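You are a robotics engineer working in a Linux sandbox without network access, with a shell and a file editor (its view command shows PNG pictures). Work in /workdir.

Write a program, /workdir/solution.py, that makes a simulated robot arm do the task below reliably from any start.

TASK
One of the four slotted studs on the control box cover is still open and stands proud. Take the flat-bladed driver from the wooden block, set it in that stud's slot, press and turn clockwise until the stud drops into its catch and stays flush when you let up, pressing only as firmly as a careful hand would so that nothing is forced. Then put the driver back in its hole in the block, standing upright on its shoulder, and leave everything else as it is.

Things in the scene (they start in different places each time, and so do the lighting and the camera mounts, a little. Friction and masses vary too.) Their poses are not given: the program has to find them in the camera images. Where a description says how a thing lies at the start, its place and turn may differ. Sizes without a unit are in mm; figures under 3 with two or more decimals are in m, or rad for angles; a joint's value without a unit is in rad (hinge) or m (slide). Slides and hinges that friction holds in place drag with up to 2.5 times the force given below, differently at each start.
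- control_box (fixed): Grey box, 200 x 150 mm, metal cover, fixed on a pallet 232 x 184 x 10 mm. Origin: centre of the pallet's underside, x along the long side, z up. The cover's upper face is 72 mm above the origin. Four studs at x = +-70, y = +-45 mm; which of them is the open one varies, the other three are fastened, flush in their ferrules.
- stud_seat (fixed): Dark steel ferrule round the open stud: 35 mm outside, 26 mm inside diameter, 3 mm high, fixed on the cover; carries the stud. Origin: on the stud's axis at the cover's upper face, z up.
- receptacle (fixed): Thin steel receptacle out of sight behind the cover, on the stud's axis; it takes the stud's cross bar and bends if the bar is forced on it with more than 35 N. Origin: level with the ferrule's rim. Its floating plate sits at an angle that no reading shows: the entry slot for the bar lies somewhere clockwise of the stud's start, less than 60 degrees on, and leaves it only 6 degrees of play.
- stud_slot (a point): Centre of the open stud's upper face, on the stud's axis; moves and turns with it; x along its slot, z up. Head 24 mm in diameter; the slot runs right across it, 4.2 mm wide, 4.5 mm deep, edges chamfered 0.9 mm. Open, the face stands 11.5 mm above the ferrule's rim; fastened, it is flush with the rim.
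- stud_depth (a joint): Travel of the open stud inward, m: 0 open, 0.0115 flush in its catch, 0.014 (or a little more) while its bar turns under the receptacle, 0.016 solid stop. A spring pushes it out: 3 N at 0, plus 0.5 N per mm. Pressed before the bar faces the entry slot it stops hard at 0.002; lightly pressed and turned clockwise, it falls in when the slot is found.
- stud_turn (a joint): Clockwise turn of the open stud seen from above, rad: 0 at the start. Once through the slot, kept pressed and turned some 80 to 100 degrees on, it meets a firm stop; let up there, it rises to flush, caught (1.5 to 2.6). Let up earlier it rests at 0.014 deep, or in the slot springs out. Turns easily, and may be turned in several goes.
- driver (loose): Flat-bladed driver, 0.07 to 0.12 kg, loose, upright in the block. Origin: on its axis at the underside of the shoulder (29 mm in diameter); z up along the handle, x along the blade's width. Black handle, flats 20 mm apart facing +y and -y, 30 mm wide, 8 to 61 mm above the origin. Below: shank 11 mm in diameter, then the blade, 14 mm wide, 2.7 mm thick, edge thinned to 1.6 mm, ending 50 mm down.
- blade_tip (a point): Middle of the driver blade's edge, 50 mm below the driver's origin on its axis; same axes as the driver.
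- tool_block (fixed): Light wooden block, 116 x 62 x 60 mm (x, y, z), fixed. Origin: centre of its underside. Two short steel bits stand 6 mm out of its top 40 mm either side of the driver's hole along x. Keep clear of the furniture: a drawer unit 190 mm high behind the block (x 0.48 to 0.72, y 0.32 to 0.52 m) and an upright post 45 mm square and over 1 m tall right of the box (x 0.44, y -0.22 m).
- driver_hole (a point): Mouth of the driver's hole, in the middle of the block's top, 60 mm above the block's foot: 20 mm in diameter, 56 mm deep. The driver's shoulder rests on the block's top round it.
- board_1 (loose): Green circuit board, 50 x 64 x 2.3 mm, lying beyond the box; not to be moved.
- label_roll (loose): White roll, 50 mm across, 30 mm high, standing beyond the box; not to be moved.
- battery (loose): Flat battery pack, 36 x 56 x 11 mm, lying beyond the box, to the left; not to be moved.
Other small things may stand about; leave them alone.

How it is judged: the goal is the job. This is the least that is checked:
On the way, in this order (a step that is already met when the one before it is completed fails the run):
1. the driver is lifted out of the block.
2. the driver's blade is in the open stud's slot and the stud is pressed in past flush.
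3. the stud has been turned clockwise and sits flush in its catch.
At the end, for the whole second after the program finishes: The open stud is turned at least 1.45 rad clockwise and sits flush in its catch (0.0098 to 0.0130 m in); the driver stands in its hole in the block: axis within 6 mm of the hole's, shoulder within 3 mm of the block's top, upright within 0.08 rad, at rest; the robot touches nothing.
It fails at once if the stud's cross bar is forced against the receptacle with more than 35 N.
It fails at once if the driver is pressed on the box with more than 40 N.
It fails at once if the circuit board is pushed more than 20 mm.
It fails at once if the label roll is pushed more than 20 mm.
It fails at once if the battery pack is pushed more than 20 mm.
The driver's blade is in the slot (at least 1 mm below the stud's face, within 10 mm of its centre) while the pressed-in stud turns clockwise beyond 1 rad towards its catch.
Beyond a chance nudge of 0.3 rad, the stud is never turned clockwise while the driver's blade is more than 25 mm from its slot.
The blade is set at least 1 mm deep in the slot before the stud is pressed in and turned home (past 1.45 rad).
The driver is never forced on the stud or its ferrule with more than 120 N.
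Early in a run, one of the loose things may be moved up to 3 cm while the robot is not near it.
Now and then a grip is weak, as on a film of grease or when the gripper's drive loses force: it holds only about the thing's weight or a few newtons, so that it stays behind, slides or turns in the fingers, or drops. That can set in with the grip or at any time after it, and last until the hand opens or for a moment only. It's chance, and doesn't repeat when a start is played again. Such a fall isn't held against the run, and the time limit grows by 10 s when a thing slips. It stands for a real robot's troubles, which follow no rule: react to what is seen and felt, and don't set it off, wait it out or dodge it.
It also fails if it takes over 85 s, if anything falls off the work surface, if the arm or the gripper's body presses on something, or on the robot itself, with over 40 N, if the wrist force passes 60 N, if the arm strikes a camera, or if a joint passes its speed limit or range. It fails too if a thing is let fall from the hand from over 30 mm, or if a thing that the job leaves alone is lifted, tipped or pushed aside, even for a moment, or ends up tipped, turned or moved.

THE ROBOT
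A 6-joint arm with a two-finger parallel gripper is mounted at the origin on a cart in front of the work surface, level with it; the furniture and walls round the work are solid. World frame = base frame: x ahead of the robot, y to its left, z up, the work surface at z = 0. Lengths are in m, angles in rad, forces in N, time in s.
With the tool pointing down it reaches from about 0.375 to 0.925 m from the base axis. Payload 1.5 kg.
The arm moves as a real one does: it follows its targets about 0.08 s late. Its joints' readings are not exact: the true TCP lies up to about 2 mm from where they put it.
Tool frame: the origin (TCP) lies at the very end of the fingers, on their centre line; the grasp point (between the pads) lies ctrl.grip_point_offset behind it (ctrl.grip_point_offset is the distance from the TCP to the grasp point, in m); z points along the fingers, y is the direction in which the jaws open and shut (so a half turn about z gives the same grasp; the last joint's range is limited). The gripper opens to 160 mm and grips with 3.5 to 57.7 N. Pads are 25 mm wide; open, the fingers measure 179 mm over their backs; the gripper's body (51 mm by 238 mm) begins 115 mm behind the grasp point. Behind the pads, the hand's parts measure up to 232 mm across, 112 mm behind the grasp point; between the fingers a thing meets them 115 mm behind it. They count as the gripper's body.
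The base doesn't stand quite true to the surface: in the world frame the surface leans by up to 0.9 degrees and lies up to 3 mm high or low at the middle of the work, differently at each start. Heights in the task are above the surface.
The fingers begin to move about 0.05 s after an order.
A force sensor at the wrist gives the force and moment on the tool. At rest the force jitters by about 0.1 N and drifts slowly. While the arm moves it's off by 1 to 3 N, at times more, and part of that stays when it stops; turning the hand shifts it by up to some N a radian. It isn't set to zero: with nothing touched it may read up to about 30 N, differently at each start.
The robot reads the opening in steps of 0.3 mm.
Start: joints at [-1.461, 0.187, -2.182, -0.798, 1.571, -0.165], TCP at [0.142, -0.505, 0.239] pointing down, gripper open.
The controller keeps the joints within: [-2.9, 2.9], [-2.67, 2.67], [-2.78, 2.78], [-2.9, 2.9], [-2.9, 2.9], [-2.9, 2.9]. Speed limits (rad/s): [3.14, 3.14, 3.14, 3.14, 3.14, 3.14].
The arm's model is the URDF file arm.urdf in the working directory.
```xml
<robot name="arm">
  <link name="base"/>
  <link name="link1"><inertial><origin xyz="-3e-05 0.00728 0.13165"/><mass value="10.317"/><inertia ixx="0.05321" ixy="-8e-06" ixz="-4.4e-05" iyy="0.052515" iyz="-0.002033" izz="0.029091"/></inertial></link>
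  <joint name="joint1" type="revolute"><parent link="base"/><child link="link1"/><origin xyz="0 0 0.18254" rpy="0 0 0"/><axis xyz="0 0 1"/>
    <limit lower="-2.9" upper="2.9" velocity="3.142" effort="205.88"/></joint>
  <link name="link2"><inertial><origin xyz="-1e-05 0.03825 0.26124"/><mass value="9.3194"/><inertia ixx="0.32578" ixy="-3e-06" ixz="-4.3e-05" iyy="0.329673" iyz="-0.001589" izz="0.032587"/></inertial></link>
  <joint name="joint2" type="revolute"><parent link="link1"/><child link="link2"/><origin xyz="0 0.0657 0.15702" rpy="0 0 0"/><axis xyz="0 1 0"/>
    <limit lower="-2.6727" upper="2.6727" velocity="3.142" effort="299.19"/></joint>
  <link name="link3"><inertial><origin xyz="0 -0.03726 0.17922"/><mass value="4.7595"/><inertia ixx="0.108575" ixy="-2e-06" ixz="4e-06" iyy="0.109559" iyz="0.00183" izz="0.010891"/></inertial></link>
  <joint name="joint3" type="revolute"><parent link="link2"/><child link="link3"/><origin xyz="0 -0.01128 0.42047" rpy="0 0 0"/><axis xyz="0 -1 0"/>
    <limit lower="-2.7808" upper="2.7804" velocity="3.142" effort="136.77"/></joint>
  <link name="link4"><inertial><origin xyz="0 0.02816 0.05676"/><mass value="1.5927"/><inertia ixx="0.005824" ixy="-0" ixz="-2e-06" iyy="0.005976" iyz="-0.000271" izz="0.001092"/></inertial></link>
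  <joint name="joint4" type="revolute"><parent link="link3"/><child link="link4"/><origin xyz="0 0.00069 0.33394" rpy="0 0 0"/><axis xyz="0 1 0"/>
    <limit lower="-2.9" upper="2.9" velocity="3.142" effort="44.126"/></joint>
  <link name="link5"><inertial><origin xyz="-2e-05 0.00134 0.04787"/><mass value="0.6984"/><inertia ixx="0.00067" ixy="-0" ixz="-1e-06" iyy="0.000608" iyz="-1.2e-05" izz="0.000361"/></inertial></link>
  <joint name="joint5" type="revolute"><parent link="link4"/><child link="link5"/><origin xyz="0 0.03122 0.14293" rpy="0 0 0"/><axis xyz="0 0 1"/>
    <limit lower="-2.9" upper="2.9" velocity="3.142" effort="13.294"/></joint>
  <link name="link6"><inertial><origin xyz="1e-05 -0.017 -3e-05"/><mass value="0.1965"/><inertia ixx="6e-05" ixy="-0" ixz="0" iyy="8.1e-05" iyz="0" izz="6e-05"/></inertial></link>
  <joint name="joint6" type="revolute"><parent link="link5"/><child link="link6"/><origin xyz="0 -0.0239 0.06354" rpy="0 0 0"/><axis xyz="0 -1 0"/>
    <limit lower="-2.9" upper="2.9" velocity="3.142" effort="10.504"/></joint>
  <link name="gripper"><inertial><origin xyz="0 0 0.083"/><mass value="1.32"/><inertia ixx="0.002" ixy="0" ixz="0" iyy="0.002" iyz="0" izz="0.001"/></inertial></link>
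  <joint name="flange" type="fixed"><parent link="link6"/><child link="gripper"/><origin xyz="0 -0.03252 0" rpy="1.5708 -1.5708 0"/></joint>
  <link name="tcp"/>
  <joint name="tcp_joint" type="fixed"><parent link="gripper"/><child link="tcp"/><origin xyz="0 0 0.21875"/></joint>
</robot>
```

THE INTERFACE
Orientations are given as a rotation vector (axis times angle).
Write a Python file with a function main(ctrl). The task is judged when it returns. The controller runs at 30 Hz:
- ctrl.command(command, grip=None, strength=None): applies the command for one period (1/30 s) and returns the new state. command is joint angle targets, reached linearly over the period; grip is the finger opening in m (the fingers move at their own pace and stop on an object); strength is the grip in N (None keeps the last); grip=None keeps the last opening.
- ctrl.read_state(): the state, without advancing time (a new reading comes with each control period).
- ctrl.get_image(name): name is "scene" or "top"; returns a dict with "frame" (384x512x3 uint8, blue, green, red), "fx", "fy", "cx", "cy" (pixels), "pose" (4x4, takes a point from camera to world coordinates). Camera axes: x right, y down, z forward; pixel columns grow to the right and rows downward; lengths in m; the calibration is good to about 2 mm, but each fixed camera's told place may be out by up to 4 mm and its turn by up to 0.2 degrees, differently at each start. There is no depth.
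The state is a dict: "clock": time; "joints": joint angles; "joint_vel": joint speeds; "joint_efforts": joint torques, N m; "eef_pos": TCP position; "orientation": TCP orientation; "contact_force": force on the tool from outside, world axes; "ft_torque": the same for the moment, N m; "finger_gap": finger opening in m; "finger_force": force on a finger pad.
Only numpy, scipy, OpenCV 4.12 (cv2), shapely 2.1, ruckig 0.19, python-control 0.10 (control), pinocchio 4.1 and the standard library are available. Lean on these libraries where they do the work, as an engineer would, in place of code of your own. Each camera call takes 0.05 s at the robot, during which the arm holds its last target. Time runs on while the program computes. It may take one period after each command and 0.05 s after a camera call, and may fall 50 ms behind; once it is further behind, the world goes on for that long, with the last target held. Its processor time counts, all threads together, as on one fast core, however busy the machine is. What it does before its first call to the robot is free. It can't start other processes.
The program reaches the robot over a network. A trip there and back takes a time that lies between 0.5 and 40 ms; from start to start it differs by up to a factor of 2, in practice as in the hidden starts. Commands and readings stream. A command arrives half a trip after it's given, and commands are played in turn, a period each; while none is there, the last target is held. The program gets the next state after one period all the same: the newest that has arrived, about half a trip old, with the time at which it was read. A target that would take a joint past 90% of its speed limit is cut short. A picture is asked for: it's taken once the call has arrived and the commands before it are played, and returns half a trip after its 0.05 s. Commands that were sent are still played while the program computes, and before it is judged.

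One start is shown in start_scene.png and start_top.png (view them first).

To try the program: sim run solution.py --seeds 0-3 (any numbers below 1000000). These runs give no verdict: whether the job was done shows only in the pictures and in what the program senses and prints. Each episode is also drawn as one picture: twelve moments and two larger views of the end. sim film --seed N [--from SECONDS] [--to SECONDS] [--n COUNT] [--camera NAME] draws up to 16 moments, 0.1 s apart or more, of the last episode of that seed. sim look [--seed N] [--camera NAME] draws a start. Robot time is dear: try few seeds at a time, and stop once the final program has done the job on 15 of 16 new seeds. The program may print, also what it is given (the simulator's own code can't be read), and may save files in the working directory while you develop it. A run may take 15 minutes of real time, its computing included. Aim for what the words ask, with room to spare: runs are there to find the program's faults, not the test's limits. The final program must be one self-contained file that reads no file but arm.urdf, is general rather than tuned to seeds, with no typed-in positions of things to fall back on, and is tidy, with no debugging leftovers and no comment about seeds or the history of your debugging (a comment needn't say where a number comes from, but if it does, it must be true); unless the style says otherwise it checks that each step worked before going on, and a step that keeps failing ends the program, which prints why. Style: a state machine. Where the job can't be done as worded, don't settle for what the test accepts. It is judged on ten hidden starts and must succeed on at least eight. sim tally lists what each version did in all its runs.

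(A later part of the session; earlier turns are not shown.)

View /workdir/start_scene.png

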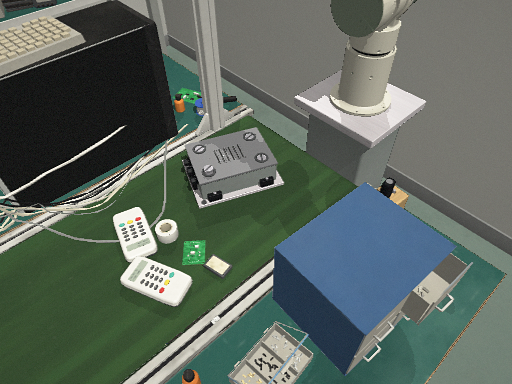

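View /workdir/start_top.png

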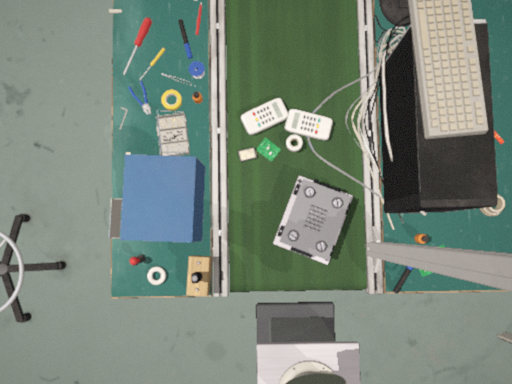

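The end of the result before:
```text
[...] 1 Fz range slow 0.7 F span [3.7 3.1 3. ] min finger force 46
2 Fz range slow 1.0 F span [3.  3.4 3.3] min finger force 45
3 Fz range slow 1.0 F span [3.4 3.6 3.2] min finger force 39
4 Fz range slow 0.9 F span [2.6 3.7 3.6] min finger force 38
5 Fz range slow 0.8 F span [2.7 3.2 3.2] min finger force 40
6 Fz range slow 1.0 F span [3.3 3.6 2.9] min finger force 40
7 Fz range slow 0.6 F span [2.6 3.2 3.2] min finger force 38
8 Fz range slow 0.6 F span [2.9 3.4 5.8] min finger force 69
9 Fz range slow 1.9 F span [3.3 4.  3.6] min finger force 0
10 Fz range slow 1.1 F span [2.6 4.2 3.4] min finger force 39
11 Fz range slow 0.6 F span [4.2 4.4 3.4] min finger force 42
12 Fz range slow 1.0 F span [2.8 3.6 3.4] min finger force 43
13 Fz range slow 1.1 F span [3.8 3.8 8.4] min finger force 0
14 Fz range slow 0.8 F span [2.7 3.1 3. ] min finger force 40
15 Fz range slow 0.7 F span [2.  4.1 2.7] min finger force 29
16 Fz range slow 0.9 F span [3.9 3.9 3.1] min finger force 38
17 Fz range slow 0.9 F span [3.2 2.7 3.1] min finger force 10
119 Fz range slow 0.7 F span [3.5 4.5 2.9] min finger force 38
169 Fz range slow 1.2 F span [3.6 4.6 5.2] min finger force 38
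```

```bash
cd /workdir && cat mk.sh && wc -l p_*.py && cat p_head.py p_arm.py
```

```bash
cd /workdir && cat p_job.py
```

```bash
cd /workdir && cat p_vis.py
```

```text
cat p_head.py p_vis.py p_arm.py p_job.py > solution.py; cat solution.py p_log.py > dev.py
  179 p_arm.py
   90 p_exp.py
   81 p_head.py
  583 p_job.py
   17 p_log.py
  279 p_vis.py
 1229 total
"""Fasten the open quarter-turn stud of a control box with a flat-bladed driver.

The cameras find the stud, its slot and the driver to within some millimetres; the rest is
done by touch. The job is a state machine (class Job): every state checks its own result and
returns the next one, and a state that keeps failing ends the program.
"""
from collections import Counter
from itertools import product

import cv2
import numpy as np
import pinocchio as pin
import shapely
from ruckig import InputParameter, Ruckig, Trajectory
from scipy.interpolate import make_interp_spline
from scipy.optimize import least_squares

MM = 1e-3
DEG = np.pi / 180
DT = 1 / 30
UP = np.array([0.0, 0.0, 1.0])

# Control box and studs; heights are above the work surface.
STUD_XY = np.array([[70, 45], [-70, 45], [-70, -45], [70, -45]]) * MM
COVER_Z, RIM_Z, PROUD = 72 * MM, 75 * MM, 11.5 * MM
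HEAD_R, FERRULE_R = 12 * MM, 17.5 * MM
SLOT_HALF, SLOT_DEPTH, CHAMFER = 2.1 * MM, 4.5 * MM, 0.9 * MM
UNDER_DEPTH, SOLID_DEPTH = 14 * MM, 16 * MM
SPRING_PRELOAD, SPRING_RATE = 3.0, 0.5 / MM

# Block and driver; the driver's heights are above its origin.
BLOCK_HALF, BLOCK_Z = np.array([58, 31]) * MM, 60 * MM
SHOULDER_R, SHOULDER_TOP, HANDLE_TOP, CAP_R = 14.5 * MM, 8 * MM, 61 * MM, 9 * MM
HANDLE_HALF, CORNER_R = np.array([15, 10]) * MM, 16 * MM
BLADE_LENGTH, BLADE_HALF = 50 * MM, np.array([7, 1.35]) * MM
SHANK_R, HOLE_R = 5.5 * MM, 10 * MM
HANDLE_MIDDLE = (SHOULDER_TOP + HANDLE_TOP) / 2

# Hand; distances are behind the TCP.
BODY_HALF, BODY_BEHIND, SENSOR_BEHIND = np.array([25.5, 119]) * MM, 123 * MM, 235 * MM
FINGER_HALF_WIDTH, FINGER_THICKNESS, FINGER_BEVEL = 12.5 * MM, 12 * MM, 1.5 * MM
JOINT_LIMITS = np.array([2.9, 2.67, 2.78, 2.9, 2.9, 2.9]) - 0.02

# The part of the work surface that is searched, and the furniture beside it.
WORK_LOW, WORK_HIGH = np.array([0.27, -0.3]), np.array([0.9, 0.5])
POST = shapely.box(0.4175, -0.2425, 0.4625, -0.1975)
COMPUTER = shapely.box(0.55, -0.45, 1.0, -0.255)
DRAWERS = shapely.box(0.48, 0.32, 0.72, 0.52)
TALL_OUTLINE = shapely.get_coordinates(shapely.segmentize([POST, COMPUTER], 5 * MM))


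class StepFailed(Exception):
    """A step did not have the result it should."""


class DriverLost(StepFailed):
    """The driver is not in the fingers."""


class DriverSlid(StepFailed):
    """The driver is held firmly, but not where it was gripped."""


def unit(angle):
    return np.array([np.cos(angle), np.sin(angle), 0.0])


def rot2(angle):
    c, s = np.cos(angle), np.sin(angle)
    return np.array([[c, -s], [s, c]])


def rectangle(middle, half, yaw):
    corners = np.array([[1, 1], [-1, 1], [-1, -1], [1, -1]]) * half
    return shapely.Polygon(middle[:2] + corners @ rot2(yaw).T)


def half_turn_near(angle, reference):
    """The angle, give or take half turns, that is nearest the reference."""
    return reference + (angle - reference + np.pi / 2) % np.pi - np.pi / 2



# ---------------------------------------------------------------- motion and touch

def progress(speed, acceleration):
    """A jerk-limited run from 0 to 1 that takes 0.4 s or more, one value each control period."""
    request, run = InputParameter(1), Trajectory(1)
    request.target_position = [1.0]
    request.max_velocity, request.max_acceleration = [speed], [acceleration]
    request.max_jerk = [min(5 * acceleration, 32 / 0.4 ** 3)]
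    Ruckig(1).calculate(request, run)
    times = np.linspace(0, run.duration, int(np.ceil(run.duration / DT)) + 1)[1:-1]
    return [run.at_time(t)[0][0] for t in times] + [1.0]


def seated_tip(along=0.0):
    """The blade's tip in the tool frame, with the finger ends on the driver's shoulder."""
    return np.array([along, 0.0, SHOULDER_TOP + BLADE_LENGTH - FINGER_BEVEL])


class Arm:
    """Steers a working point (the TCP or the blade's tip) by place, yaw and pitch of the hand."""

    def __init__(self, ctrl):
        self.ctrl = ctrl
        self.model = pin.buildModelFromUrdf("arm.urdf")
        self.data = self.model.createData()
        self.frame = self.model.getFrameId("tcp")
        self.state = ctrl.read_state()
        self.joints = np.array(self.state["joints"])
        self.grip = self.strength = None
        self.holding = False      # the driver should be in the fingers
        self.weak = False         # the grip's force has failed since the fingers closed
        self.stop_if_weak = False
        self.may_lean = True
        self.tool = np.zeros(3)   # the working point in the tool frame
        tcp = self.tcp_at(self.joints)
        self.target = tcp.translation.copy()
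        self.yaw, self.pitch = np.arctan2(tcp.rotation[1, 0], tcp.rotation[0, 0]), 0.0
        self.bias = self.raw_wrench()
        self.sense()

    def tcp_at(self, joints):
        pin.framesForwardKinematics(self.model, self.data, joints)
        return self.data.oMf[self.frame].copy()

    def raw_wrench(self):
        return np.r_[self.state["contact_force"], self.state["ft_torque"]]

    def sense(self):
        """Update the working point's place, the force on it and the twist about the hand's axis."""
        turn = pin.exp3(np.array(self.state["orientation"]))
        self.place = self.state["eef_pos"] + turn @ self.tool
        self.gap = self.state["finger_gap"]
        force, moment = np.split(self.raw_wrench() - self.bias, 2)
        self.load = np.linalg.norm(force)
        # Over the long lever to the sensor the moments tell sideways forces best.
        lever = turn @ (self.tool + UP * SENSOR_BEHIND)
        force[:2] = (lever[:2] * force[2] + [moment[1], -moment[0]]) / min(lever[2], -0.1)
        self.force = force
        self.twist = -(moment - np.cross(lever, force)) @ turn[:, 2]

    def lean(self, place, yaw):
        """The tilt about the blade's edge that keeps the hand's body off the tall furniture."""
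        if not self.may_lean:
            return 0.0
        across, along = ((TALL_OUTLINE - place[:2]) @ rot2(yaw)).T
        beside = np.maximum(np.abs(across) - BODY_HALF[0], 0)
        overlap = BODY_HALF[1] + 13 * MM - np.abs(along) - beside ** 2 / (22 * MM)
        worst = overlap.argmax()
        tilt = np.clip(overlap[worst] / (BODY_BEHIND + self.tool[2]), 0, 15 * DEG)
        return tilt * np.sign(along[worst])

    def solve(self, place, yaw, pitch, joints):
        """Joint angles for a pose of the working point, starting from the given ones."""
        turn = pin.rpy.rpyToMatrix(np.pi + self.lean(place, yaw), pitch, yaw)
        goal = place - turn @ self.tool
        for _ in range(40):
            jacobian = pin.computeFrameJacobian(self.model, self.data, joints, self.frame,
                                                pin.LOCAL_WORLD_ALIGNED)
            tcp = pin.updateFramePlacement(self.model, self.data, self.frame)
            error = np.r_[goal - tcp.translation, pin.log3(turn @ tcp.rotation.T)]
            if np.abs(error).max() < 1e-6:
                return joints
            change = np.linalg.solve(jacobian, error)
            joints = joints + change / max(1, np.abs(change).max() / 0.3)
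        raise StepFailed("a pose is out of reach")

    def footprint(self, joints):
        """The outline, from above, of the hand's body and the wrist."""
        tcp = self.tcp_at(joints)
        corners = [tcp.act(np.array([x * BODY_HALF[0], y * BODY_HALF[1], -z]))[:2]
                   for x in (-1, 1) for y in (-1, 1) for z in (BODY_BEHIND, SENSOR_BEHIND)]
        wrist = shapely.LineString([self.data.oMi[i].translation[:2] for i in (4, 5, 6)])
        return shapely.MultiPoint(corners).convex_hull | wrist.buffer(55 * MM)

    def go(self, place, yaw, pitch):
        """One control period."""
        joints = self.solve(place, yaw, pitch, self.joints)
        if np.any(np.abs(joints) > JOINT_LIMITS) or np.abs(joints - self.joints).max() > 2.7 * DT:
            raise StepFailed("a move is beyond the joints' limits")
        self.target, self.yaw, self.pitch, self.joints = place, yaw, pitch, joints
        self.state = self.ctrl.command(joints, grip=self.grip, strength=self.strength)
        self.sense()
        if not self.holding:
            return
        if self.gap < 12 * MM:
            self.holding = False
            raise DriverLost("the driver has left the fingers")
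        self.weak |= self.state["finger_force"] < 0.5 * self.strength
        if self.weak and self.stop_if_weak:
            raise StepFailed("the grip has lost its force")

    def step(self, velocity=0.0, spin=0.0, give=False):
        """One period at a velocity; with `give` the working point yields to sideways force."""
        if give:
            push = self.force * (1 - UP)
            size = np.linalg.norm(push)
            velocity = velocity + push * np.clip(size - 0.5, 0, 12) / max(size, 0.5) * 0.75 * MM
        swing = abs(self.lean(self.target, self.yaw + spin * DT) - self.lean(self.target, self.yaw))
        spin /= max(1, swing / (7 * DEG * DT))
        self.go(self.target + velocity * DT, self.yaw + spin * DT, self.pitch)

    def wait(self, seconds, give=False):
        for _ in range(round(seconds / DT)):
            self.step(give=give)

    def tare(self, settle=0.2):
        self.wait(settle)
        readings = []
        for _ in range(4):
            self.step()
            readings.append(self.raw_wrench())
        self.bias = np.mean(readings, axis=0)
        self.sense()

    def use_tool(self, tool):
        """Steer another working point from now on, without moving."""
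        self.tool = np.array(tool, float)
        self.target = self.tcp_at(self.joints).act(self.tool)
        self.sense()

    def move(self, *places, yaw=None, pitch=None, speed=0.5, guard=20.0):
        """A smooth move through the places; it is given up if the hand meets something."""
        points = np.array([self.target, *places])
        knots = np.r_[0, np.cumsum(np.linalg.norm(np.diff(points, axis=0), axis=1) + 1e-6)]
        path = make_interp_spline(knots / knots[-1], points, k=min(2, len(places)))
        start = np.array([self.yaw, self.pitch])
        turn = np.array([self.yaw if yaw is None else yaw, self.pitch if pitch is None else pitch]) - start
        course, leans = [self.joints], []
        for share in np.linspace(0, 1, 17):
            angles = start + share * turn
            course.append(self.solve(path(share), *angles, course[-1]))
            leans.append(self.lean(path(share), angles[0]))
        if np.any(np.abs(course) > JOINT_LIMITS):
            raise StepFailed("a move is beyond the joints' limits")
        length = knots[-1] + 0.3 * abs(turn[1])
        angle = 16 * (np.abs(np.diff(course, axis=0)).max() + 2 * np.abs(np.diff(leans)).max()) + 1e-6
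        limit = self.load + guard
        for share in progress(min(speed / length, 1.9 / angle), min(1.2 / length, 5 / angle)):
            self.go(path(share), *(start + share * turn))
            if self.load > limit:
                self.go(self.target + (self.place - self.target) / 4, self.yaw, self.pitch)
                raise StepFailed("the hand met something on its way")

    def rise_to(self, z):
        if self.target[2] < z - 0.5 * MM:
            self.move(np.r_[self.target[:2], z], speed=0.25, guard=35.0)

    def touch(self, direction, distance, speed, force, give=False):
        """Advance until pushed back with `force`, then brake; the place of the touch, or None."""
        end = self.target @ direction + distance
        while self.target @ direction < end:
            self.step(direction * speed, give=give)
            if -self.force @ direction > force:
                ahead = (self.target - self.place) @ direction
                self.target = self.target - direction * (ahead + max(speed - 12 * MM, 0) * 0.12)
                return self.place
        return None
```

```text


# ---------------------------------------------------------------- the job

OPEN_GAP, CAGE_GAP, GRIP_FORCE = 52 * MM, 22 * MM, 40.0
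LIGHT_PRESS = 8.0         # on the stud while its entry slot is sought
BLADE_PLAY = 13 * DEG     # the blade turns this far either way in the slot before the stud follows
CARRY_Z = 140 * MM        # of the tip: clear of the box even if the driver hangs low in the fingers
LOOKOUT = np.array([0.32, 0.0, 0.28])                           # the cameras see block and stud
PAST_POST = np.array([[0.18, -0.27, 0.28], [0.29, -0.15, 0.28]])  # from the start to the lookout
MAX_FAILURES = 4


class Resistance:
    """Tells when a turn is blocked.

    The sensor's twist drifts as the hand turns and the wrist motor's torque jumps when its speed
    changes, so both must have risen over the last few degrees.
    """

    def __init__(self, arm, sense):
        self.arm, self.sense, self.start, self.history = arm, sense, arm.yaw, []

    def blocked(self, keen):
        """With `keen` a small rise counts, once the blade's play has been taken up."""
        arm = self.arm
        turned = self.sense * (arm.yaw - self.start)
        if turned > 3 * DEG:
            self.history.append([turned, -self.sense * arm.twist, -self.sense * arm.state["joint_efforts"][5]])
        earlier = [row[1:] for row in self.history if 4 * DEG < turned - row[0] < 12 * DEG]
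        if len(earlier) < 3:
            return False
        twist, torque = np.mean(self.history[-2:], axis=0)[1:] - np.median(earlier, axis=0)
        keen = keen and turned > BLADE_PLAY + 14 * DEG
        return twist > 0.03 and torque > (0.04 if keen else 0.125)


class Job:
    def __init__(self, ctrl):
        self.ctrl, self.arm = ctrl, Arm(ctrl)
        self.park, self.park_yaw = self.arm.target, self.arm.yaw
        self.first_top = None               # the top picture at the start
        self.raised = []                    # outline and height of the box and of the block
        self.seen_above = self.seen_aslant = None  # where each camera puts the open stud
        self.face = self.slot = None        # the middle of its face when proud; its slot's direction
        self.felt = False                   # `face` has been confirmed by touch
        self.rest = 0.0                     # how deep the stud rests when let up
        self.stud_turn = self.entry = 0.0   # its clockwise turn: now, and at the entry slot
        self.sweep = -1                     # the sense in which the entry slot is sought
        self.misses = 0                     # tries at the slot since the last that went in
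        self.fastened = False
        self.hole_seen = self.hole = None   # the hole's mouth: for the top camera, for the arm
        self.driver = None                  # place and direction at which to take the driver
        self.pick_pose = None               # how the hand is to take a fallen driver
        self.upright_pitch = None           # the hand's pitch that then stands it upright
        self.same_grip = False              # the grip is still the one with which the hole was felt

    def run(self):
        after_failure = {
            self.survey: self.survey, self.grasp: self.let_go, self.lift: self.regrip,
            self.locate: self.regrip, self.insert: self.after_miss, self.seek_entry: self.let_up,
            self.press: self.let_up, self.turn: self.let_up, self.let_up: self.withdraw,
            self.withdraw: self.regrip, self.regrip: self.stow, self.stow: self.stow,
            self.inspect: self.find_driver, self.search: self.search,
            self.turn_upright: self.turn_upright,
        }
        after_slip = {DriverLost: self.let_go, DriverSlid: self.stow}
        failures = Counter()
        state = self.survey
        while state is not None:
            print(f"{self.arm.state['clock']:5.1f} s  {state.__name__}")
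            self.arm.stop_if_weak = False
            try:
                state = state()
            except StepFailed as why:
                print(f"         {state.__name__} failed: {why}")
                failures[state] += 1
                if failures[state] > MAX_FAILURES:
                    print(f"Giving up: {state.__name__} keeps failing ({why}).")
                    return
                state = after_slip.get(type(why)) or after_failure.get(state, self.let_go)
        print("Done: the stud is flush in its catch and the driver stands in its block.")

    # ---- helpers

    def with_driver(self):
        """What is to be done next with the driver in the hand."""
        if self.fastened:
            return self.stow
        return self.insert if self.felt else self.locate

    def depth(self):
        """How far the stud is pressed in, given that the blade is on the floor of its slot."""
        return self.face[2] - SLOT_DEPTH - self.arm.place[2]

    def over_hole(self):
        return np.linalg.norm(self.arm.target[:2] - self.hole[:2]) < 25 * MM

    def slot_yaw(self):
        """A yaw along the slot that leaves the wrist room for the turn to come, or else the most."""
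        arm = self.arm
        room = JOINT_LIMITS[5] - arm.solve(self.face, arm.yaw, 0.0, arm.joints)[5]
        most = half_turn_near(self.slot, arm.yaw - room + 2 * JOINT_LIMITS[5] - 9 * DEG - np.pi / 2)
        nearest = min(half_turn_near(self.slot, arm.yaw), most)
        to_come = BLADE_PLAY + (self.entry + 105 * DEG if self.rest else 155 * DEG) - self.stud_turn
        return nearest if room + nearest - arm.yaw > to_come else most

    def drive(self, sink, spin=0.0):
        """One period with the blade in the slot; the stud follows once the play is taken up."""
        self.arm.step(-UP * sink, spin, give=True)
        slot = np.clip(self.slot, self.arm.yaw - BLADE_PLAY, self.arm.yaw + BLADE_PLAY)
        self.stud_turn += self.slot - slot
        self.slot = slot

    def set_gap(self, gap, seconds):
        """Open or close the fingers gently, without gripping."""
        arm = self.arm
        arm.holding, arm.strength = False, 10.0
        for arm.grip in np.linspace(arm.gap, gap, round(seconds / DT)):
            arm.step(give=True)

    def close_on_driver(self):
        """Set the finger ends on the standing driver's shoulder and grip the handle's flats."""
        arm = self.arm
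        if arm.touch(-UP, 60 * MM, 12 * MM, 2.5, give=True) is None:
            raise DriverLost("the fingers did not meet the driver's shoulder")
        for period in range(18):
            if period == 8:
                arm.grip, arm.strength = 0.0, GRIP_FORCE
            arm.step(UP * np.clip(arm.force[2] - 1.5, -3, 8) * 0.5 * MM, give=True)
        if abs(arm.gap - 2 * HANDLE_HALF[1]) > 1.2 * MM:
            raise DriverLost(f"the fingers are {arm.gap / MM:.1f} mm apart, not on the flats")
        arm.holding, arm.weak = True, False

    def feel_head(self, out, reach):
        """Touch the stud's head from a side; how much further that way it is than expected."""
        self.arm.tare(0.25)
        touch = self.arm.touch(-out, 24 * MM, 11 * MM, 0.55)
        if touch is None:
            raise StepFailed("the blade did not meet the side of the stud")
        return (touch - self.face) @ out - reach

    def centre_in_hole(self, direction, half_width):
        """Touch the hole's wall with a part of the driver that is so wide, and go to the middle."""
        arm = self.arm
        start = arm.target
        touch = arm.touch(direction, 2 * (HOLE_R - half_width) + 2 * MM, 14 * MM, 0.8)
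        shift = 0.0 if touch is None else (touch - start) @ direction - (HOLE_R - half_width)
        for place in np.linspace(arm.target, start + direction * shift, 7)[1:]:
            arm.go(place, arm.yaw, arm.pitch)

    def lower(self, *stages):
        """Go down in stages (height, speed) until the driver touches; the place, or None."""
        for z, speed in stages:
            touch = self.arm.touch(-UP, self.arm.target[2] - z, speed, 3.5, give=True)
            if touch is not None:
                return touch
        return None

    def look_at_block(self):
        """From the lookout: the standing driver's offset from its hole and its yaw, or None."""
        self.arm.move(LOOKOUT, yaw=0.0, pitch=0.0)
        self.arm.wait(0.1)
        standing = find_standing_driver(look(self.ctrl, "top"), self.hole_seen)
        return None if standing is None else (standing[0] - self.hole_seen, standing[1])

    # ---- states: finding and taking the driver

    def survey(self):
        """Find the open stud and the driver before the arm comes into the pictures."""
        self.arm.wait(0.2)
        top, scene = look(self.ctrl, "top"), look(self.ctrl, "scene")
        ferrules = find_ferrules(top)
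        index, aslant = find_open_stud(scene, ferrules)
        self.seen_above = fit_stud(top, ferrules[index], PROUD)[0]
        self.seen_aslant, self.slot, _ = fit_stud(scene, aslant, PROUD)
        self.face = triangulate([(top, self.seen_above), (scene, self.seen_aslant)], RIM_Z + PROUD)
        self.first_top = top
        block, block_yaw = find_block(top)
        self.raised = [(shapely.Polygon(ferrules).buffer(30 * MM, join_style="mitre"), COVER_Z),
                       (rectangle(block, BLOCK_HALF, block_yaw), BLOCK_Z)]
        standing = find_standing_driver(top, block)
        if standing is None:
            raise StepFailed("no driver stands in the block")
        self.hole_seen, yaw = standing
        self.hole = np.r_[self.hole_seen + self.face[:2] - self.seen_above, BLOCK_Z]
        self.driver = self.hole[:2].copy(), yaw
        print(f"         open stud at {self.face.round(4)}, slot at {self.slot / DEG:.0f} deg")
        self.arm.grip, self.arm.strength = OPEN_GAP, 10.0
        self.arm.move(*PAST_POST, LOOKOUT, np.r_[self.driver[0], 0.17], yaw=yaw, speed=0.55)
        return self.grasp

    def grasp(self):
        """Close loosely round the handle, turn it square to the drawer unit, then grip it."""
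        arm = self.arm
        arm.may_lean = True
        xy, yaw = self.driver
        arm.move(np.r_[xy, BLOCK_Z + HANDLE_TOP + 10 * MM], yaw=yaw, pitch=0.0)
        arm.tare(0.1)
        if arm.touch(-UP, HANDLE_TOP - 10 * MM, 65 * MM, 6.0) is not None:
            raise StepFailed("a finger landed on something")
        arm.tare(0.15)
        self.set_gap(CAGE_GAP, 0.6)
        arm.wait(0.2, give=True)
        if arm.gap > CAGE_GAP + 2 * MM:
            raise StepFailed(f"the handle holds the fingers {arm.gap / MM:.1f} mm apart")
        while abs(arm.yaw) > 1.5 * DEG:
            arm.step(spin=-np.sign(arm.yaw) * 75 * DEG, give=True)
        self.close_on_driver()
        arm.use_tool(seated_tip())
        self.hole[2] = arm.place[2] + BLADE_LENGTH
        return self.lift

    def lift(self):
        """Raise the driver, feeling on the way where exactly its hole is."""
        arm = self.arm
        arm.stop_if_weak = True
        for _ in range(9):
            arm.step(UP * 20 * MM, give=True)
        self.centre_in_hole(unit(-np.pi / 2), SHANK_R)
        self.centre_in_hole(unit(0), BLADE_HALF[0])
        self.hole[:2], self.same_grip = arm.target[:2], True
        arm.rise_to(CARRY_Z)
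        return self.with_driver()

    # ---- states: the stud

    def locate(self):
        """Feel for the stud's head: its face, its side twice with the blade's flat, once with its end."""
        arm = self.arm
        yaw = self.slot_yaw()
        arm.rise_to(self.face[2] + 10 * MM)
        arm.move(np.r_[self.face[:2], arm.target[2]], yaw=yaw - np.pi / 2)
        arm.tare()
        touch = arm.touch(-UP, arm.target[2] - self.face[2] - 6 * MM, 25 * MM, 2.5)
        if touch is None:
            touch = arm.touch(-UP, 18 * MM, 12 * MM, 2.0)
        if touch is None:
            raise StepFailed("the blade did not meet the stud's face")
        if touch[2] > self.face[2] + 10 * MM:
            arm.touch(-UP, 55 * MM, 12 * MM, LIGHT_PRESS - 2, give=True)
            if arm.place[2] < touch[2] - 5 * MM:
                raise StepFailed("the driver slides in the fingers")
            arm.use_tool(arm.tool + UP * (touch[2] - self.face[2]))
            raise DriverSlid("the driver has slid down in the fingers")
        arm.stop_if_weak = True
        self.face[2] = touch[2]

        # Keep to the side away from the post, and go round the head with the blade's flat to it.
        first = yaw if np.sin(yaw) + np.cos(yaw) > 0 else yaw + np.pi
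        out, between, side = (unit(first + turn) for turn in (0, np.pi / 4, np.pi / 2))
        flat, end = HEAD_R + BLADE_HALF[1], HEAD_R + BLADE_HALF[0]
        over, low = UP * 4 * MM, -UP * 6.5 * MM

        def go_round(*offsets, **angles):
            arm.move(*(self.face + offset for offset in offsets), guard=6.0, **angles)

        go_round(over)
        go_round(over + out * (flat + 9 * MM))
        go_round(low + out * (flat + 9 * MM))
        self.face += out * self.feel_head(out, flat)
        go_round(low + out * (flat + 5 * MM))
        go_round(low + between * (flat + 9 * MM), low + side * (flat + 9 * MM), yaw=yaw)
        self.face += side * self.feel_head(side, flat)
        go_round(low + side * (flat + 5 * MM))
        go_round(low + side * (flat + 3 * MM) + out * (end + 8 * MM), low + out * (end + 11 * MM))
        along = -self.feel_head(out, end) * (out @ unit(yaw))
        if abs(arm.tool[0] + along) > 11 * MM:
            raise StepFailed("the driver has turned in the fingers")
        arm.use_tool(seated_tip(arm.tool[0] + along))
        if self.same_grip:
            self.hole[0] += along
        go_round(low + out * (end + 3 * MM), over + out * (end + 3 * MM))
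        self.felt = True
        return self.insert

    def insert(self):
        """Lower the blade to the floor of the slot; after a miss, a little turned."""
        arm = self.arm
        yaw = self.slot_yaw() + [0, -14 * DEG, 14 * DEG][self.misses % 3]
        above = self.face + UP * (4 * MM - min(self.rest, PROUD))
        arm.rise_to(above[2])
        if arm.target[2] > above[2] + 20 * MM:
            arm.move(np.r_[above[:2], arm.target[2]], yaw=yaw)
            arm.tare(0.1)
            arm.touch(-UP, arm.target[2] - above[2], 25 * MM, 2.5)
            above[2] = arm.target[2]
        arm.stop_if_weak = True
        arm.move(above, yaw=yaw, guard=6.0)
        arm.tare(0.25)
        touch = arm.touch(-UP, SOLID_DEPTH + SLOT_DEPTH + 6 * MM, 8 * MM, 2.6, give=True)
        if touch is None or self.depth() < self.rest - 1.5 * MM:
            raise StepFailed("the blade did not go into the slot")
        self.slot, self.misses = yaw, 0
        return self.seek_entry if self.rest == 0 else self.press

    def after_miss(self):
        """Choose between a new grip, another try at the slot and finding the stud anew."""
        if self.arm.weak:
            return self.regrip
        self.misses += 1
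        if self.rest == 0 and (self.misses % 3 == 0 or self.depth() < -SLOT_DEPTH - 2 * MM):
            return self.locate
        return self.stow if self.misses % 3 == 0 else self.insert

    def seek_entry(self):
        """Turn lightly pressed until the stud gives way; go back over the range if it doesn't."""
        arm = self.arm
        arm.stop_if_weak = True
        while arm.force[2] < LIGHT_PRESS - 2 and self.depth() < 3.2 * MM:
            self.drive(4 * MM)
        resistance, depths, forces = Resistance(arm, self.sweep), [], []
        while self.depth() < 3.2 * MM and not resistance.blocked(keen=False):
            depths.append(self.depth())
            forces.append(arm.force[2])
            if len(depths) > 16:
                sank = depths[-1] - np.median(depths[-12:-4]) > 0.35 * MM
                eased = forces[-1] < min(np.median(forces[-12:-4]) - 2.5, LIGHT_PRESS - 2)
                if sank or eased:
                    break
            if self.sweep < 0 and self.stud_turn > 75 * DEG:
                self.sweep = 1
                return self.seek_entry
            if self.sweep > 0 and self.stud_turn < -10 * DEG:
                self.sweep = -1
                raise StepFailed("the stud found no entry slot")
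            self.drive(np.clip(LIGHT_PRESS - forces[-1], -5, 5) * 0.35 * MM, self.sweep * 16 * DEG)
        self.entry = self.stud_turn
        return self.press

    def press(self):
        """Press the stud through the entry slot down to its solid stop."""
        arm = self.arm
        arm.stop_if_weak = True
        for _ in range(4):
            self.drive(0.0, np.sign(self.slot - arm.yaw) * 14 * DEG)
        start = self.depth()
        while arm.force[2] < SPRING_PRELOAD + SPRING_RATE * max(self.depth(), 7 * MM) + 3.5:
            if self.depth() > SOLID_DEPTH + 6 * MM:
                raise StepFailed("the stud's solid stop was not felt")
            free = start + 1 * MM < self.depth() < UNDER_DEPTH - 0.5 * MM
            self.drive(11 * MM if free else 3.5 * MM)
        if self.depth() < 3.2 * MM:
            return self.seek_entry
        if self.depth() < UNDER_DEPTH + 0.5 * MM:
            self.felt = self.rest > 0
            raise StepFailed(f"the stud sticks {self.depth() / MM:.1f} mm in")
        self.face[2] -= self.depth() - SOLID_DEPTH
        return self.turn

    def turn(self):
        """Turn clockwise, held just off the solid stop, as far as the firm stop."""
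        arm = self.arm
        arm.stop_if_weak = True
        resistance, spin = Resistance(arm, -1), 10 * DEG
        while arm.joints[5] < JOINT_LIMITS[5] - 1 * DEG:
            gone = self.stud_turn - self.entry
            if resistance.blocked(keen=gone > 65 * DEG):
                break
            if gone > 135 * DEG:
                raise StepFailed("the stud met no stop")
            wanted = 32 * DEG if gone < 62 * DEG else 16 * DEG
            spin += np.clip(wanted - spin, -40 * DEG * DT, 40 * DEG * DT)
            self.drive(4 * (SOLID_DEPTH - 0.7 * MM - self.depth()), -spin)
        return self.let_up

    def let_up(self):
        """Ease off; the height at which the spring stops pushing tells where the stud rests."""
        arm = self.arm
        ease = (self.slot - arm.yaw) * 0.7
        for _ in range(9):
            self.drive(0.0, ease / (9 * DT))
        # The arm bends sideways under the press; take that out as the force goes.
        bend, pressed = (arm.place - arm.target) * (1 - UP), max(arm.force[2], 2.0)
        least = pressed
        while arm.force[2] > 2.0 and self.depth() > -SLOT_DEPTH:
            arm.target = arm.target + bend * max(least - arm.force[2], 0) / pressed
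            least = min(least, arm.force[2])
            self.drive(-6 * MM)
        depth = self.depth()
        print(f"         the stud rests {depth / MM:.1f} mm in, turned by {self.stud_turn / DEG:.0f} deg")
        self.fastened = self.stud_turn - self.entry > 65 * DEG and abs(depth - PROUD) < 1.4 * MM
        self.rest = depth if depth > PROUD - 1.4 * MM else 0.0
        if not self.fastened:
            raise StepFailed("the stud is not in its catch yet")
        return self.withdraw

    def withdraw(self):
        """Lift the blade out and feel sideways whether it has come along."""
        arm = self.arm
        arm.stop_if_weak = True
        while arm.target[2] < self.face[2] - min(self.rest, PROUD) + 5 * MM:
            arm.step(UP * 25 * MM, give=True)
        arm.tare(0.15)
        here = arm.target
        if arm.touch(unit(arm.yaw + np.pi / 2), 4 * MM, 12 * MM, 1.0) is not None:
            arm.move(here)
            raise StepFailed("the driver stays behind in the slot")
        return self.with_driver()

    # ---- states: putting the driver back

    def stow(self):
        """Lower the driver into its hole, hopping about the mouth if it lands beside it."""
        arm = self.arm
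        yaw = arm.yaw if arm.pitch else 0.0
        if not self.over_hole():
            arm.rise_to(CARRY_Z)
            arm.move(self.hole + UP * (12 * MM if arm.pitch else 45 * MM), yaw=yaw)
        arm.tare()
        mouth, seat = self.hole[2], self.hole[2] - BLADE_LENGTH
        for along, across in ((0, 0), (5, 0), (-5, 0), (0, 5), (0, -5), (10, 0), (-10, 0), (15, 0), (-15, 0)):
            if along or across:
                arm.rise_to(arm.place[2] + 4 * MM)
                arm.move(np.r_[self.hole[:2] + rot2(yaw) @ [along, across] * MM, arm.target[2]])
            touch = self.lower((mouth + 3 * MM, 28 * MM), (mouth - 3 * MM, 16 * MM),
                               (seat + 3 * MM, 28 * MM), (seat - 12 * MM, 12 * MM))
            if touch is not None and touch[2] < mouth - 6 * MM:
                break
        else:
            raise StepFailed("the driver did not go into its hole")
        if touch[2] > seat + 6 * MM:
            # Either it hangs low in the fingers or it has caught on the hole's edge.
            arm.move(arm.target + UP * 2 * MM, guard=35.0)
            self.centre_in_hole(unit(yaw + np.pi / 2), SHANK_R)
            self.centre_in_hole(unit(yaw), BLADE_HALF[0])
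            self.lower((seat - 12 * MM, 15 * MM))
        return self.release

    def release(self):
        """Take the load off the shoulder, so that the opening fingers do not drag it, and let go."""
        arm = self.arm
        arm.target = np.r_[arm.target[:2], arm.place[2] + 1 * MM]
        arm.wait(0.3, give=True)
        gripped_across_width = arm.gap > HANDLE_HALF.sum()
        xy = self.hole[:2] if arm.pitch else arm.place[:2]
        self.driver = xy.copy(), half_turn_near(arm.yaw + gripped_across_width * np.pi / 2, 0)
        self.set_gap(OPEN_GAP, 0.45)
        arm.use_tool(np.zeros(3))
        arm.rise_to(BLOCK_Z + HANDLE_TOP + (40 * MM if arm.pitch else 20 * MM))
        if arm.pitch:
            arm.move(arm.target + UP * 20 * MM, pitch=0.0)
        return self.inspect if self.fastened else self.grasp

    def inspect(self):
        """Stand back and look whether the driver stands in its block and the stud is flush."""
        standing = self.look_at_block()
        if proudness(look(self.ctrl, "scene"), self.seen_aslant) > 0.9:
            self.fastened, self.felt, self.rest = False, False, 0.0
            raise StepFailed("the stud is seen to stand proud")
        if standing is None or np.linalg.norm(standing[0]) > 5 * MM:
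            raise StepFailed("the driver does not stand in the middle of its hole")
        print(f"         the driver stands {np.linalg.norm(standing[0]) / MM:.1f} mm from the hole's middle")
        return None

    # ---- states: recovering from a weak grip or a fall

    def regrip(self):
        """Stand the driver on what is below it, open the fingers round it and take it again."""
        arm = self.arm
        if self.over_hole() and arm.target[2] > self.hole[2] - BLADE_LENGTH + 20 * MM:
            return self.stow
        if arm.touch(-UP, 70 * MM, 14 * MM, 4.5, give=True) is None:
            raise StepFailed("there is nothing below to stand the driver on")
        arm.target = arm.target + UP * 1.5 * MM
        self.set_gap(32 * MM, 0.2)
        arm.wait(0.15)
        arm.target = arm.target + UP * 1.5 * MM
        self.set_gap(CAGE_GAP, 0.3)
        self.close_on_driver()
        self.same_grip = False
        return self.lift if self.over_hole() else self.withdraw

    def let_go(self):
        """Open the hand and take it up, out of the way."""
        arm = self.arm
        arm.holding, arm.grip, arm.strength = False, OPEN_GAP, 10.0
        arm.wait(0.3)
        arm.use_tool(np.zeros(3))
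        arm.rise_to(0.2)
        return self.find_driver if self.over_hole() else self.search

    def find_driver(self):
        """Look for the driver in its block."""
        standing = self.look_at_block()
        if standing is None:
            return self.search
        offset, yaw = standing
        if self.fastened and np.linalg.norm(offset) < 4.5 * MM:
            return self.inspect
        self.driver = self.hole[:2] + offset, yaw
        self.arm.move(np.r_[self.driver[0], 0.17], yaw=yaw)
        return self.grasp

    def search(self):
        """Go back to where the first pictures were taken and look where the driver has fallen."""
        arm = self.arm
        if np.linalg.norm(arm.target - self.park) > 10 * MM:
            arm.rise_to(0.2)
            route = [LOOKOUT] if np.linalg.norm(arm.target - LOOKOUT) > 30 * MM else []
            arm.move(*route, *PAST_POST[::-1], self.park, yaw=self.park_yaw, pitch=0.0, speed=0.55)
        arm.wait(0.2)
        top = look(self.ctrl, "top")
        if find_standing_driver(top, self.hole_seen) is not None:
            arm.move(*PAST_POST, LOOKOUT, yaw=0.0, speed=0.55)
            return self.find_driver
        xy, heading, level = find_fallen_driver(self.first_top, top, self.raised)
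        self.driver = np.r_[xy + self.face[:2] - self.seen_above, level], heading
        print(f"         the driver lies at {self.driver[0].round(3)}, heading {heading / DEG:.0f} deg")
        self.pick_pose = self.plan_pick_up()
        arm.move(*PAST_POST, LOOKOUT, yaw=0.0, speed=0.55)
        return self.pick_up

    def plan_pick_up(self):
        """Place, yaw, pitch and opening of a hand that takes the lying driver aslant.

        The slant leaves the hand clear of the work surface once the driver is turned upright.
        """
        arm = self.arm
        arm.may_lean = False
        middle, heading = self.driver
        yaw = half_turn_near(heading, 0)
        upright = arm.solve(middle + UP * 0.1, yaw, 0.0, arm.solve(LOOKOUT, 0.0, 0.0, arm.joints))
        for gap, slant in product((OPEN_GAP, 38 * MM), np.array([32, 26, 20, 15]) * DEG):
            pitch = -slant * np.sign(np.cos(yaw - heading))
            place = middle + UP * FINGER_HALF_WIDTH * np.sin(slant) + unit(heading) * 6 * MM * np.tan(slant)
            joints = arm.solve(place, yaw, pitch, upright)
            reach = np.abs([joints, arm.solve(place + UP * 40 * MM, yaw, pitch, joints)])
            behind = COVER_Z * np.tan(slant) / 2
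            fingers = rectangle(place - unit(heading) * behind,
                                [behind + FINGER_HALF_WIDTH, gap / 2 + FINGER_THICKNESS], heading)
            gaps = [fingers.distance(outline) for outline, z in self.raised if z > middle[2]]
            gaps += [arm.footprint(joints).distance(thing) for thing in (POST, COMPUTER, DRAWERS)]
            gaps += [arm.footprint(upright).distance(thing) for thing in (POST, COMPUTER)]
            if np.all(reach < JOINT_LIMITS - 0.02) and min(gaps) > 2 * MM:
                return place, yaw, pitch, gap
        raise StepFailed("the driver lies where the hand cannot take it")

    def pick_up(self):
        """Take the lying driver by its handle and work out where its tip then is."""
        arm = self.arm
        (middle, heading), (place, yaw, pitch, arm.grip) = self.driver, self.pick_pose
        arm.move(np.r_[place[:2], 0.16], yaw=yaw, pitch=pitch / 2)
        arm.move(place + UP * 30 * MM, pitch=pitch, speed=0.2, guard=8.0)
        arm.tare(0.15)
        touch = arm.touch(-UP, 22 * MM, 28 * MM, 3.0)
        if touch is None:
            touch = arm.touch(-UP, 18 * MM, 14 * MM, 2.5)
        if touch is None or touch[2] > place[2] + 16 * MM:
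            raise StepFailed("the fingers did not get down beside the handle")
        surface = middle[2] + min(touch[2] - place[2], 3 * MM)
        arm.target = arm.target + UP * 1.5 * MM
        self.set_gap(2 * HANDLE_HALF[0] - 2 * MM, 0.6)
        arm.grip, arm.strength = 0.0, GRIP_FORCE
        arm.wait(0.4, give=True)
        if not 18 * MM < arm.gap < 35 * MM:
            raise StepFailed("the fingers did not close on the handle")
        arm.holding, arm.weak = True, False

        # On one of its flats the handle is propped up by the shoulder, and the blade points upward.
        on_flat = arm.gap > HANDLE_HALF.sum()
        slope = on_flat * np.arctan2(SHOULDER_R - HANDLE_HALF[1], HANDLE_TOP - SHOULDER_TOP)
        axis = unit(heading) * np.cos(slope) + UP * np.sin(slope)
        across = unit(heading + np.pi / 2)
        origin = middle + unit(heading) * HANDLE_MIDDLE + across * ((arm.place - middle) @ across)
        origin[2] = surface + SHOULDER_R
        arm.use_tool(arm.tcp_at(np.array(arm.state["joints"])).actInv(origin + axis * BLADE_LENGTH))
        self.upright_pitch = pitch - np.sign(pitch) * (np.pi / 2 + slope)
        return self.turn_upright

    def turn_upright(self):
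        """Bring the picked-up driver upright beside the block, the hand away from the drawer unit."""
        arm = self.arm
        arm.move(arm.target + UP * 20 * MM, np.r_[arm.target[:2], 0.17], pitch=0.0, speed=0.35)
        if arm.target[1] < 0.03:
            arm.move(np.array([arm.target[0], 0.05, 0.18]))
        arm.move(np.r_[self.hole[0], self.hole[1] - 0.04, 0.17],
                 yaw=(45 + 90 * np.sign(self.upright_pitch)) * DEG, pitch=self.upright_pitch)
        return self.stow


def main(ctrl):
    Job(ctrl).run()
```

```text

# ---------------------------------------------------------------- vision

class View:
    """A calibrated picture, averaged over some frames."""

    def __init__(self, shots, optics):
        shot = shots[0]
        self.image = np.mean([s["frame"] for s in shots], axis=0, dtype=np.float32)
        self.grey = cv2.cvtColor(self.image, cv2.COLOR_BGR2GRAY)
        self.focal = np.array([shot["fx"], shot["fy"]])
        self.centre = np.array([shot["cx"], shot["cy"]])
        pose = np.asarray(shot["pose"])
        self.rot, self.eye = pose[:3, :3], pose[:3, 3]
        self.blur, self.sharpening = optics

    def project(self, points):
        local = (points - self.eye) @ self.rot
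        return local[..., :2] / local[..., 2:] * self.focal + self.centre

    def rays(self, pixels):
        flat = (pixels - self.centre) / self.focal
        return np.concatenate([flat, np.ones_like(flat[..., :1])], axis=-1) @ self.rot.T

    def on_plane(self, pixels, z):
        rays = self.rays(np.asarray(pixels, float))
        return (self.eye + rays * ((z - self.eye[2]) / rays[..., 2:]))[..., :2]

    def plan(self, image, low, high, z, step):
        """The image laid out on the level plane z: rows run along x, columns along y."""
        x, y = np.meshgrid(np.arange(low[0], high[0], step), np.arange(low[1], high[1], step),
                           indexing="ij")
        pixels = self.project(np.stack([x, y, np.full_like(x, z)], axis=-1)).astype(np.float32)
        return cv2.remap(image, pixels, None, cv2.INTER_LINEAR, borderMode=cv2.BORDER_REPLICATE)


class Patch:
    """A small window of a view, on which a shape is drawn and compared with the picture."""
    SUB = 3

    def __init__(self, view, point, radius):
        self.view = view
        pixel_size = np.linalg.norm(point - view.eye) / view.focal[0]
        half = int(np.ceil(radius / pixel_size))
        u, v = np.round(view.project(point)).astype(int)
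        rows, columns = view.grey.shape
        if not (half <= u < columns - half and half <= v < rows - half):
            raise StepFailed("a thing lies outside the picture")
        self.size = 2 * half + 1
        self.grey = view.grey[v - half:v + half + 1, u - half:u + half + 1].astype(float)
        steps = (np.arange(self.size * self.SUB) + 0.5) / self.SUB - 0.5 - half
        self.rays = view.rays(np.stack(np.meshgrid(u + steps, v + steps), axis=-1))
        self.slope = (self.rays[..., 0] + 1j * self.rays[..., 1]) / self.rays[..., 2]
        self.edge = 1.5 * pixel_size / self.SUB
        self.mask = np.ones_like(self.grey, bool)

    def at(self, z, xy):
        """Where each ray meets the level z, from xy, as complex numbers."""
        eye = self.view.eye
        return complex(*(eye[:2] - xy)) + self.slope * (z - eye[2])

    def inside(self, distance):
        return np.clip(0.5 - distance / self.edge, 0, 1)

    def axis_distance(self, xy, z0, z1):
        """Least distance of each ray from an upright axis, between two levels."""
        start = self.at(z0, xy)
        rise = np.clip(-(start * self.slope.conj()).real / np.abs(self.slope) ** 2, 0, z1 - z0)
        return np.abs(start + self.slope * rise)

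    def to_pixels(self, layer):
        small = cv2.resize(layer, (self.size, self.size), interpolation=cv2.INTER_AREA)
        small = cv2.GaussianBlur(small, (0, 0), self.view.blur)
        return small + self.view.sharpening * (small - cv2.GaussianBlur(small, (0, 0), 1.0))

    def residual(self, layers):
        """What is left of the picture once each layer has got its best brightness."""
        basis = np.stack([self.to_pixels(layer)[self.mask] for layer in layers], axis=1)
        basis = np.column_stack([basis, np.ones(len(basis))])
        seen = self.grey[self.mask]
        shades = np.linalg.solve(basis.T @ basis + 1e-3 * np.eye(basis.shape[1]), basis.T @ seen)
        return seen - basis @ shades

    def cost(self, layers):
        return np.sum(self.residual(layers) ** 2)


def look(ctrl, name, frames=2):
    optics = {"top": (0.65, 0.0), "scene": (0.3, 0.6)}  # blur in pixels, sharpening
    return View([ctrl.get_image(name) for _ in range(frames)], optics[name])


def refine(residual, start, scale):
    """Least squares on parameters of which a small step is `scale`."""
    start, scale = np.asarray(start, float), np.asarray(scale, float)
    fit = least_squares(lambda x: residual(start + (x - 10) * scale), np.full(len(start), 10.0),
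                        diff_step=0.02, max_nfev=8, xtol=1e-3, ftol=1e-3)
    return start + (fit.x - 10) * scale, 2 * fit.cost


def stud_layers(patch, xy, rise, slot=None):
    """Ferrule, head and (if its direction is given) slot of a stud that stands `rise` proud."""
    face_z = RIM_Z + rise
    on_face = patch.at(face_z, xy)
    face = patch.inside(np.abs(on_face) - HEAD_R)
    head = patch.inside(patch.axis_distance(xy, RIM_Z, face_z) - HEAD_R)
    ferrule = patch.inside(patch.axis_distance(xy, COVER_Z, RIM_Z) - FERRULE_R) * (1 - head)
    rim = patch.inside(np.abs(patch.at(RIM_Z, xy)) - FERRULE_R) * (1 - head)
    layers = [ferrule, rim, face]
    if rise > 0:
        across = (on_face * patch.slope.conj()).imag / np.abs(patch.slope) / HEAD_R
        layers += [head - face, (head - face) * across]
    if slot is not None:
        turn = np.exp(-1j * slot)
        on_floor = patch.at(face_z - SLOT_DEPTH, xy)
        mouth = face * patch.inside(np.abs((on_face * turn).imag) - SLOT_HALF - CHAMFER / 2)
        floor = patch.inside(np.maximum(np.abs((on_floor * turn).imag) - SLOT_HALF + CHAMFER / 2,
                                        np.abs(on_floor) - HEAD_R))
        layers.append(mouth * (1 - 0.7 * floor))
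    return layers


def stud_patch(view, xy):
    patch = Patch(view, np.r_[xy, RIM_Z + PROUD / 3], 28 * MM)
    near = np.minimum(np.abs(patch.at(COVER_Z, xy)) - FERRULE_R - 6 * MM,
                      np.abs(patch.at(RIM_Z + PROUD, xy)) - HEAD_R - 3 * MM)
    patch.mask = patch.to_pixels(patch.inside(near)) > 0.5
    return patch


def ring_match(view, low, high, step):
    """How much each place at the ferrules' level looks like a bright head in a dark ring."""
    n = int(round(24 * MM / step))
    radius = np.hypot(*np.mgrid[-n:n + 1, -n:n + 1]) * step
    ring = np.select([radius < HEAD_R, radius < FERRULE_R], [1.0, -1.0], 0.3).astype(np.float32)
    plan = view.plan(view.grey, low, high, RIM_Z, step)
    plan = cv2.copyMakeBorder(plan, n, n, n, n, cv2.BORDER_REPLICATE)
    return cv2.matchTemplate(plan, cv2.GaussianBlur(ring, (0, 0), 2 * MM / step),
                             cv2.TM_CCOEFF_NORMED)


def best_pattern(match, offsets):
    """Score and cell at which the sum of the match over the offsets is greatest."""
    total = sum(np.roll(match, -cell, (0, 1)) for cell in np.round(offsets).astype(int))
    return total.max(), np.array(np.unravel_index(total.argmax(), total.shape))


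def find_ferrules(top):
    """The four ferrules' places, from above."""
    step = 2 * MM
    match = ring_match(top, WORK_LOW, WORK_HIGH, step)
    patterns = [STUD_XY @ rot2(yaw).T for yaw in np.arange(-90, 90, 2) * DEG]
    (score, cell), pattern = max(((best_pattern(match, p / step), p) for p in patterns),
                                 key=lambda found: found[0][0])
    if score < 2.0:
        raise StepFailed("no box with four studs in the top picture")
    return WORK_LOW + cell * step + pattern


def fit_stud(view, xy, rise):
    """Place, slot direction and misfit of a stud near xy."""
    patch = stud_patch(view, xy)
    xy, _ = refine(lambda x: patch.residual(stud_layers(patch, x, rise)), xy, [MM, MM])
    slot = min(np.arange(-90, 90, 15) * DEG,
               key=lambda a: patch.cost(stud_layers(patch, xy, rise, a)))
    fit, cost = refine(lambda x: patch.residual(stud_layers(patch, x[:2], rise, x[2])),
                       [*xy, slot], [MM, MM, 8 * DEG])
    return fit[:2], fit[2], cost / np.var(patch.grey[patch.mask]) / patch.mask.sum()


def proudness(view, xy):
    """Positive if the stud at xy looks proud, negative if it looks flush."""
    return np.log(fit_stud(view, xy, 0)[2] / fit_stud(view, xy, PROUD)[2])


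def triangulate(sightings, z):
    """The point that best suits its places (view, xy) at the nominal level z."""
    rows, targets = [UP], [z]
    for view, xy in sightings:
        ray = np.r_[xy, z] - view.eye
        square = np.eye(3) - np.outer(ray, ray) / (ray @ ray)
        rows += list(square)
        targets += list(square @ view.eye)
    return np.linalg.lstsq(np.array(rows), np.array(targets), rcond=None)[0]


def find_open_stud(scene, above):
    """Which of the ferrules seen from above holds the proud stud, and its place in the scene view."""
    middle, step = above.mean(axis=0), 1.5 * MM
    low = middle - 0.13
    _, cell = best_pattern(ring_match(scene, low, middle + 0.13, step), (above - middle) / step)
    aslant = above - middle + low + cell * step
    scores = np.array([proudness(scene, xy) for xy in aslant])
    if scores.max() < 0:
        raise StepFailed("no stud stands proud")
    return scores.argmax(), aslant[scores.argmax()]


def find_block(top):
    """Middle and direction of the block's top face."""
    step = 1.5 * MM
    plan = top.plan(top.image, WORK_LOW, WORK_HIGH, BLOCK_Z, step)
    blue, green, red = cv2.split(plan)
    wood = (red - blue > 0.15 * red) & (red > green) & (green > 0.65 * red) & (red > 70)
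    wood = cv2.morphologyEx(wood.astype(np.uint8), cv2.MORPH_OPEN, np.ones((5, 5), np.uint8))
    found = []
    for outline in cv2.findContours(wood, cv2.RETR_EXTERNAL, cv2.CHAIN_APPROX_SIMPLE)[0]:
        cell, sides, angle = cv2.minAreaRect(outline[:, 0, ::-1].astype(np.float32))
        misfit = np.abs(np.sort(sides)[::-1] * step - 2 * BLOCK_HALF).sum()
        found.append((misfit, cell, (angle + 90 * (sides[1] > sides[0])) * DEG))
    misfit, cell, yaw = min(found, default=(np.inf, None, None))
    if misfit > 30 * MM:
        raise StepFailed("no wooden block in the top picture")
    return WORK_LOW + np.array(cell) * step, yaw


def standing_layers(patch, xy, yaw):
    """Outline and cap of the driver as it stands on the block."""
    outline = patch.axis_distance(xy, BLOCK_Z, BLOCK_Z + SHOULDER_TOP) - SHOULDER_R
    for z in BLOCK_Z + np.linspace(SHOULDER_TOP, HANDLE_TOP, 7):
        local = patch.at(z, xy) * np.exp(-1j * yaw)
        section = np.maximum(np.abs(local.real) - HANDLE_HALF[0], np.abs(local.imag) - HANDLE_HALF[1])
        outline = np.minimum(outline, np.maximum(section, np.abs(local) - CORNER_R))
    cap = np.abs(patch.at(BLOCK_Z + HANDLE_TOP, xy)) - CAP_R
    return [patch.inside(outline), patch.inside(cap)]


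def find_standing_driver(top, hole):
    """Axis and blade direction of the driver in the block; None if it does not stand there."""
    patch = Patch(top, np.r_[hole, BLOCK_Z + HANDLE_TOP / 2], 34 * MM)
    near = patch.axis_distance(hole, BLOCK_Z, BLOCK_Z + HANDLE_TOP) - 21 * MM
    patch.mask = patch.to_pixels(patch.inside(near)) > 0.5
    xy, _ = refine(lambda x: patch.residual(standing_layers(patch, x, 0)), hole, [MM, MM])
    yaw = min(np.arange(-90, 90, 15) * DEG, key=lambda a: patch.cost(standing_layers(patch, xy, a)))
    fit, cost = refine(lambda x: patch.residual(standing_layers(patch, x[:2], x[2])),
                       [*xy, yaw], [MM, MM, 8 * DEG])
    _, empty = refine(lambda x: patch.residual([patch.inside(np.abs(patch.at(BLOCK_Z, x)) - HOLE_R)]),
                      hole, [MM, MM])
    seen = patch.grey[patch.mask]
    black = np.mean(seen < 0.6 * np.percentile(seen, 90))
    if cost > 0.7 * empty or black < 0.15 or np.linalg.norm(fit[:2] - hole) > 12 * MM:
        return None
    return fit[:2], fit[2]


def find_fallen_driver(before, now, raised):
    """Middle of the handle, direction of the blade and level of a driver that lies somewhere.

    It is what has changed in the top picture in the shape of a black bar with a thin end.
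    `raised` lists the outlines and heights of the things it may lie on.
    """
    step, level = 2 * MM, 12 * MM
    old, new = (view.plan(view.image, WORK_LOW, WORK_HIGH, level, step) for view in (before, now))
    old *= np.median(new, axis=(0, 1)) / np.median(old, axis=(0, 1))
    changed = np.clip((np.linalg.norm(new - old, axis=2) - 8) / 25, 0, 1)
    black, white = np.percentile(now.grey, [0.5, 99.5])
    dark = np.clip((0.4 - (new.max(axis=2) - black) / (white - black)) / 0.1, 0, 1)
    cells = np.mgrid[-45:46, -45:46].transpose(1, 2, 0) * step
    found = []
    for heading in np.arange(-180, 180, 6) * DEG:
        along, across = np.moveaxis(cells @ rot2(heading), -1, 0)
        height = HANDLE_MIDDLE - along
        beyond = np.maximum(np.abs(height - HANDLE_TOP / 2) - HANDLE_TOP / 2, np.abs(across) - 13 * MM)
        handle = np.clip(0.5 - beyond / step, 0, 1)
        round_it = np.clip(0.5 - (beyond - 6 * MM) / step, 0, 1) - handle
        beyond = np.maximum(np.abs(height + BLADE_LENGTH / 2) - BLADE_LENGTH / 2, np.abs(across) - SHANK_R)
        shank = np.clip(0.5 - beyond / step, 0, 1)
        score = (cv2.filter2D(changed * dark, -1, (handle - 0.5 * round_it * (1 - shank)) / handle.sum())
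                 + cv2.filter2D(changed, -1, 0.3 * shank / shank.sum()))
        found.append((score.max(), np.unravel_index(score.argmax(), score.shape), heading))
    score, cell, heading = max(found)
    if score < 0.5:
        raise StepFailed("the driver is nowhere to be seen")
    xy = WORK_LOW + np.array(cell) * step
    for outline, z in raised:
        on_top = now.on_plane(now.project(np.r_[xy, level]), z + level)
        if outline.contains(shapely.Point(on_top)):
            return on_top, heading, z
    return xy, heading, 0.0
```

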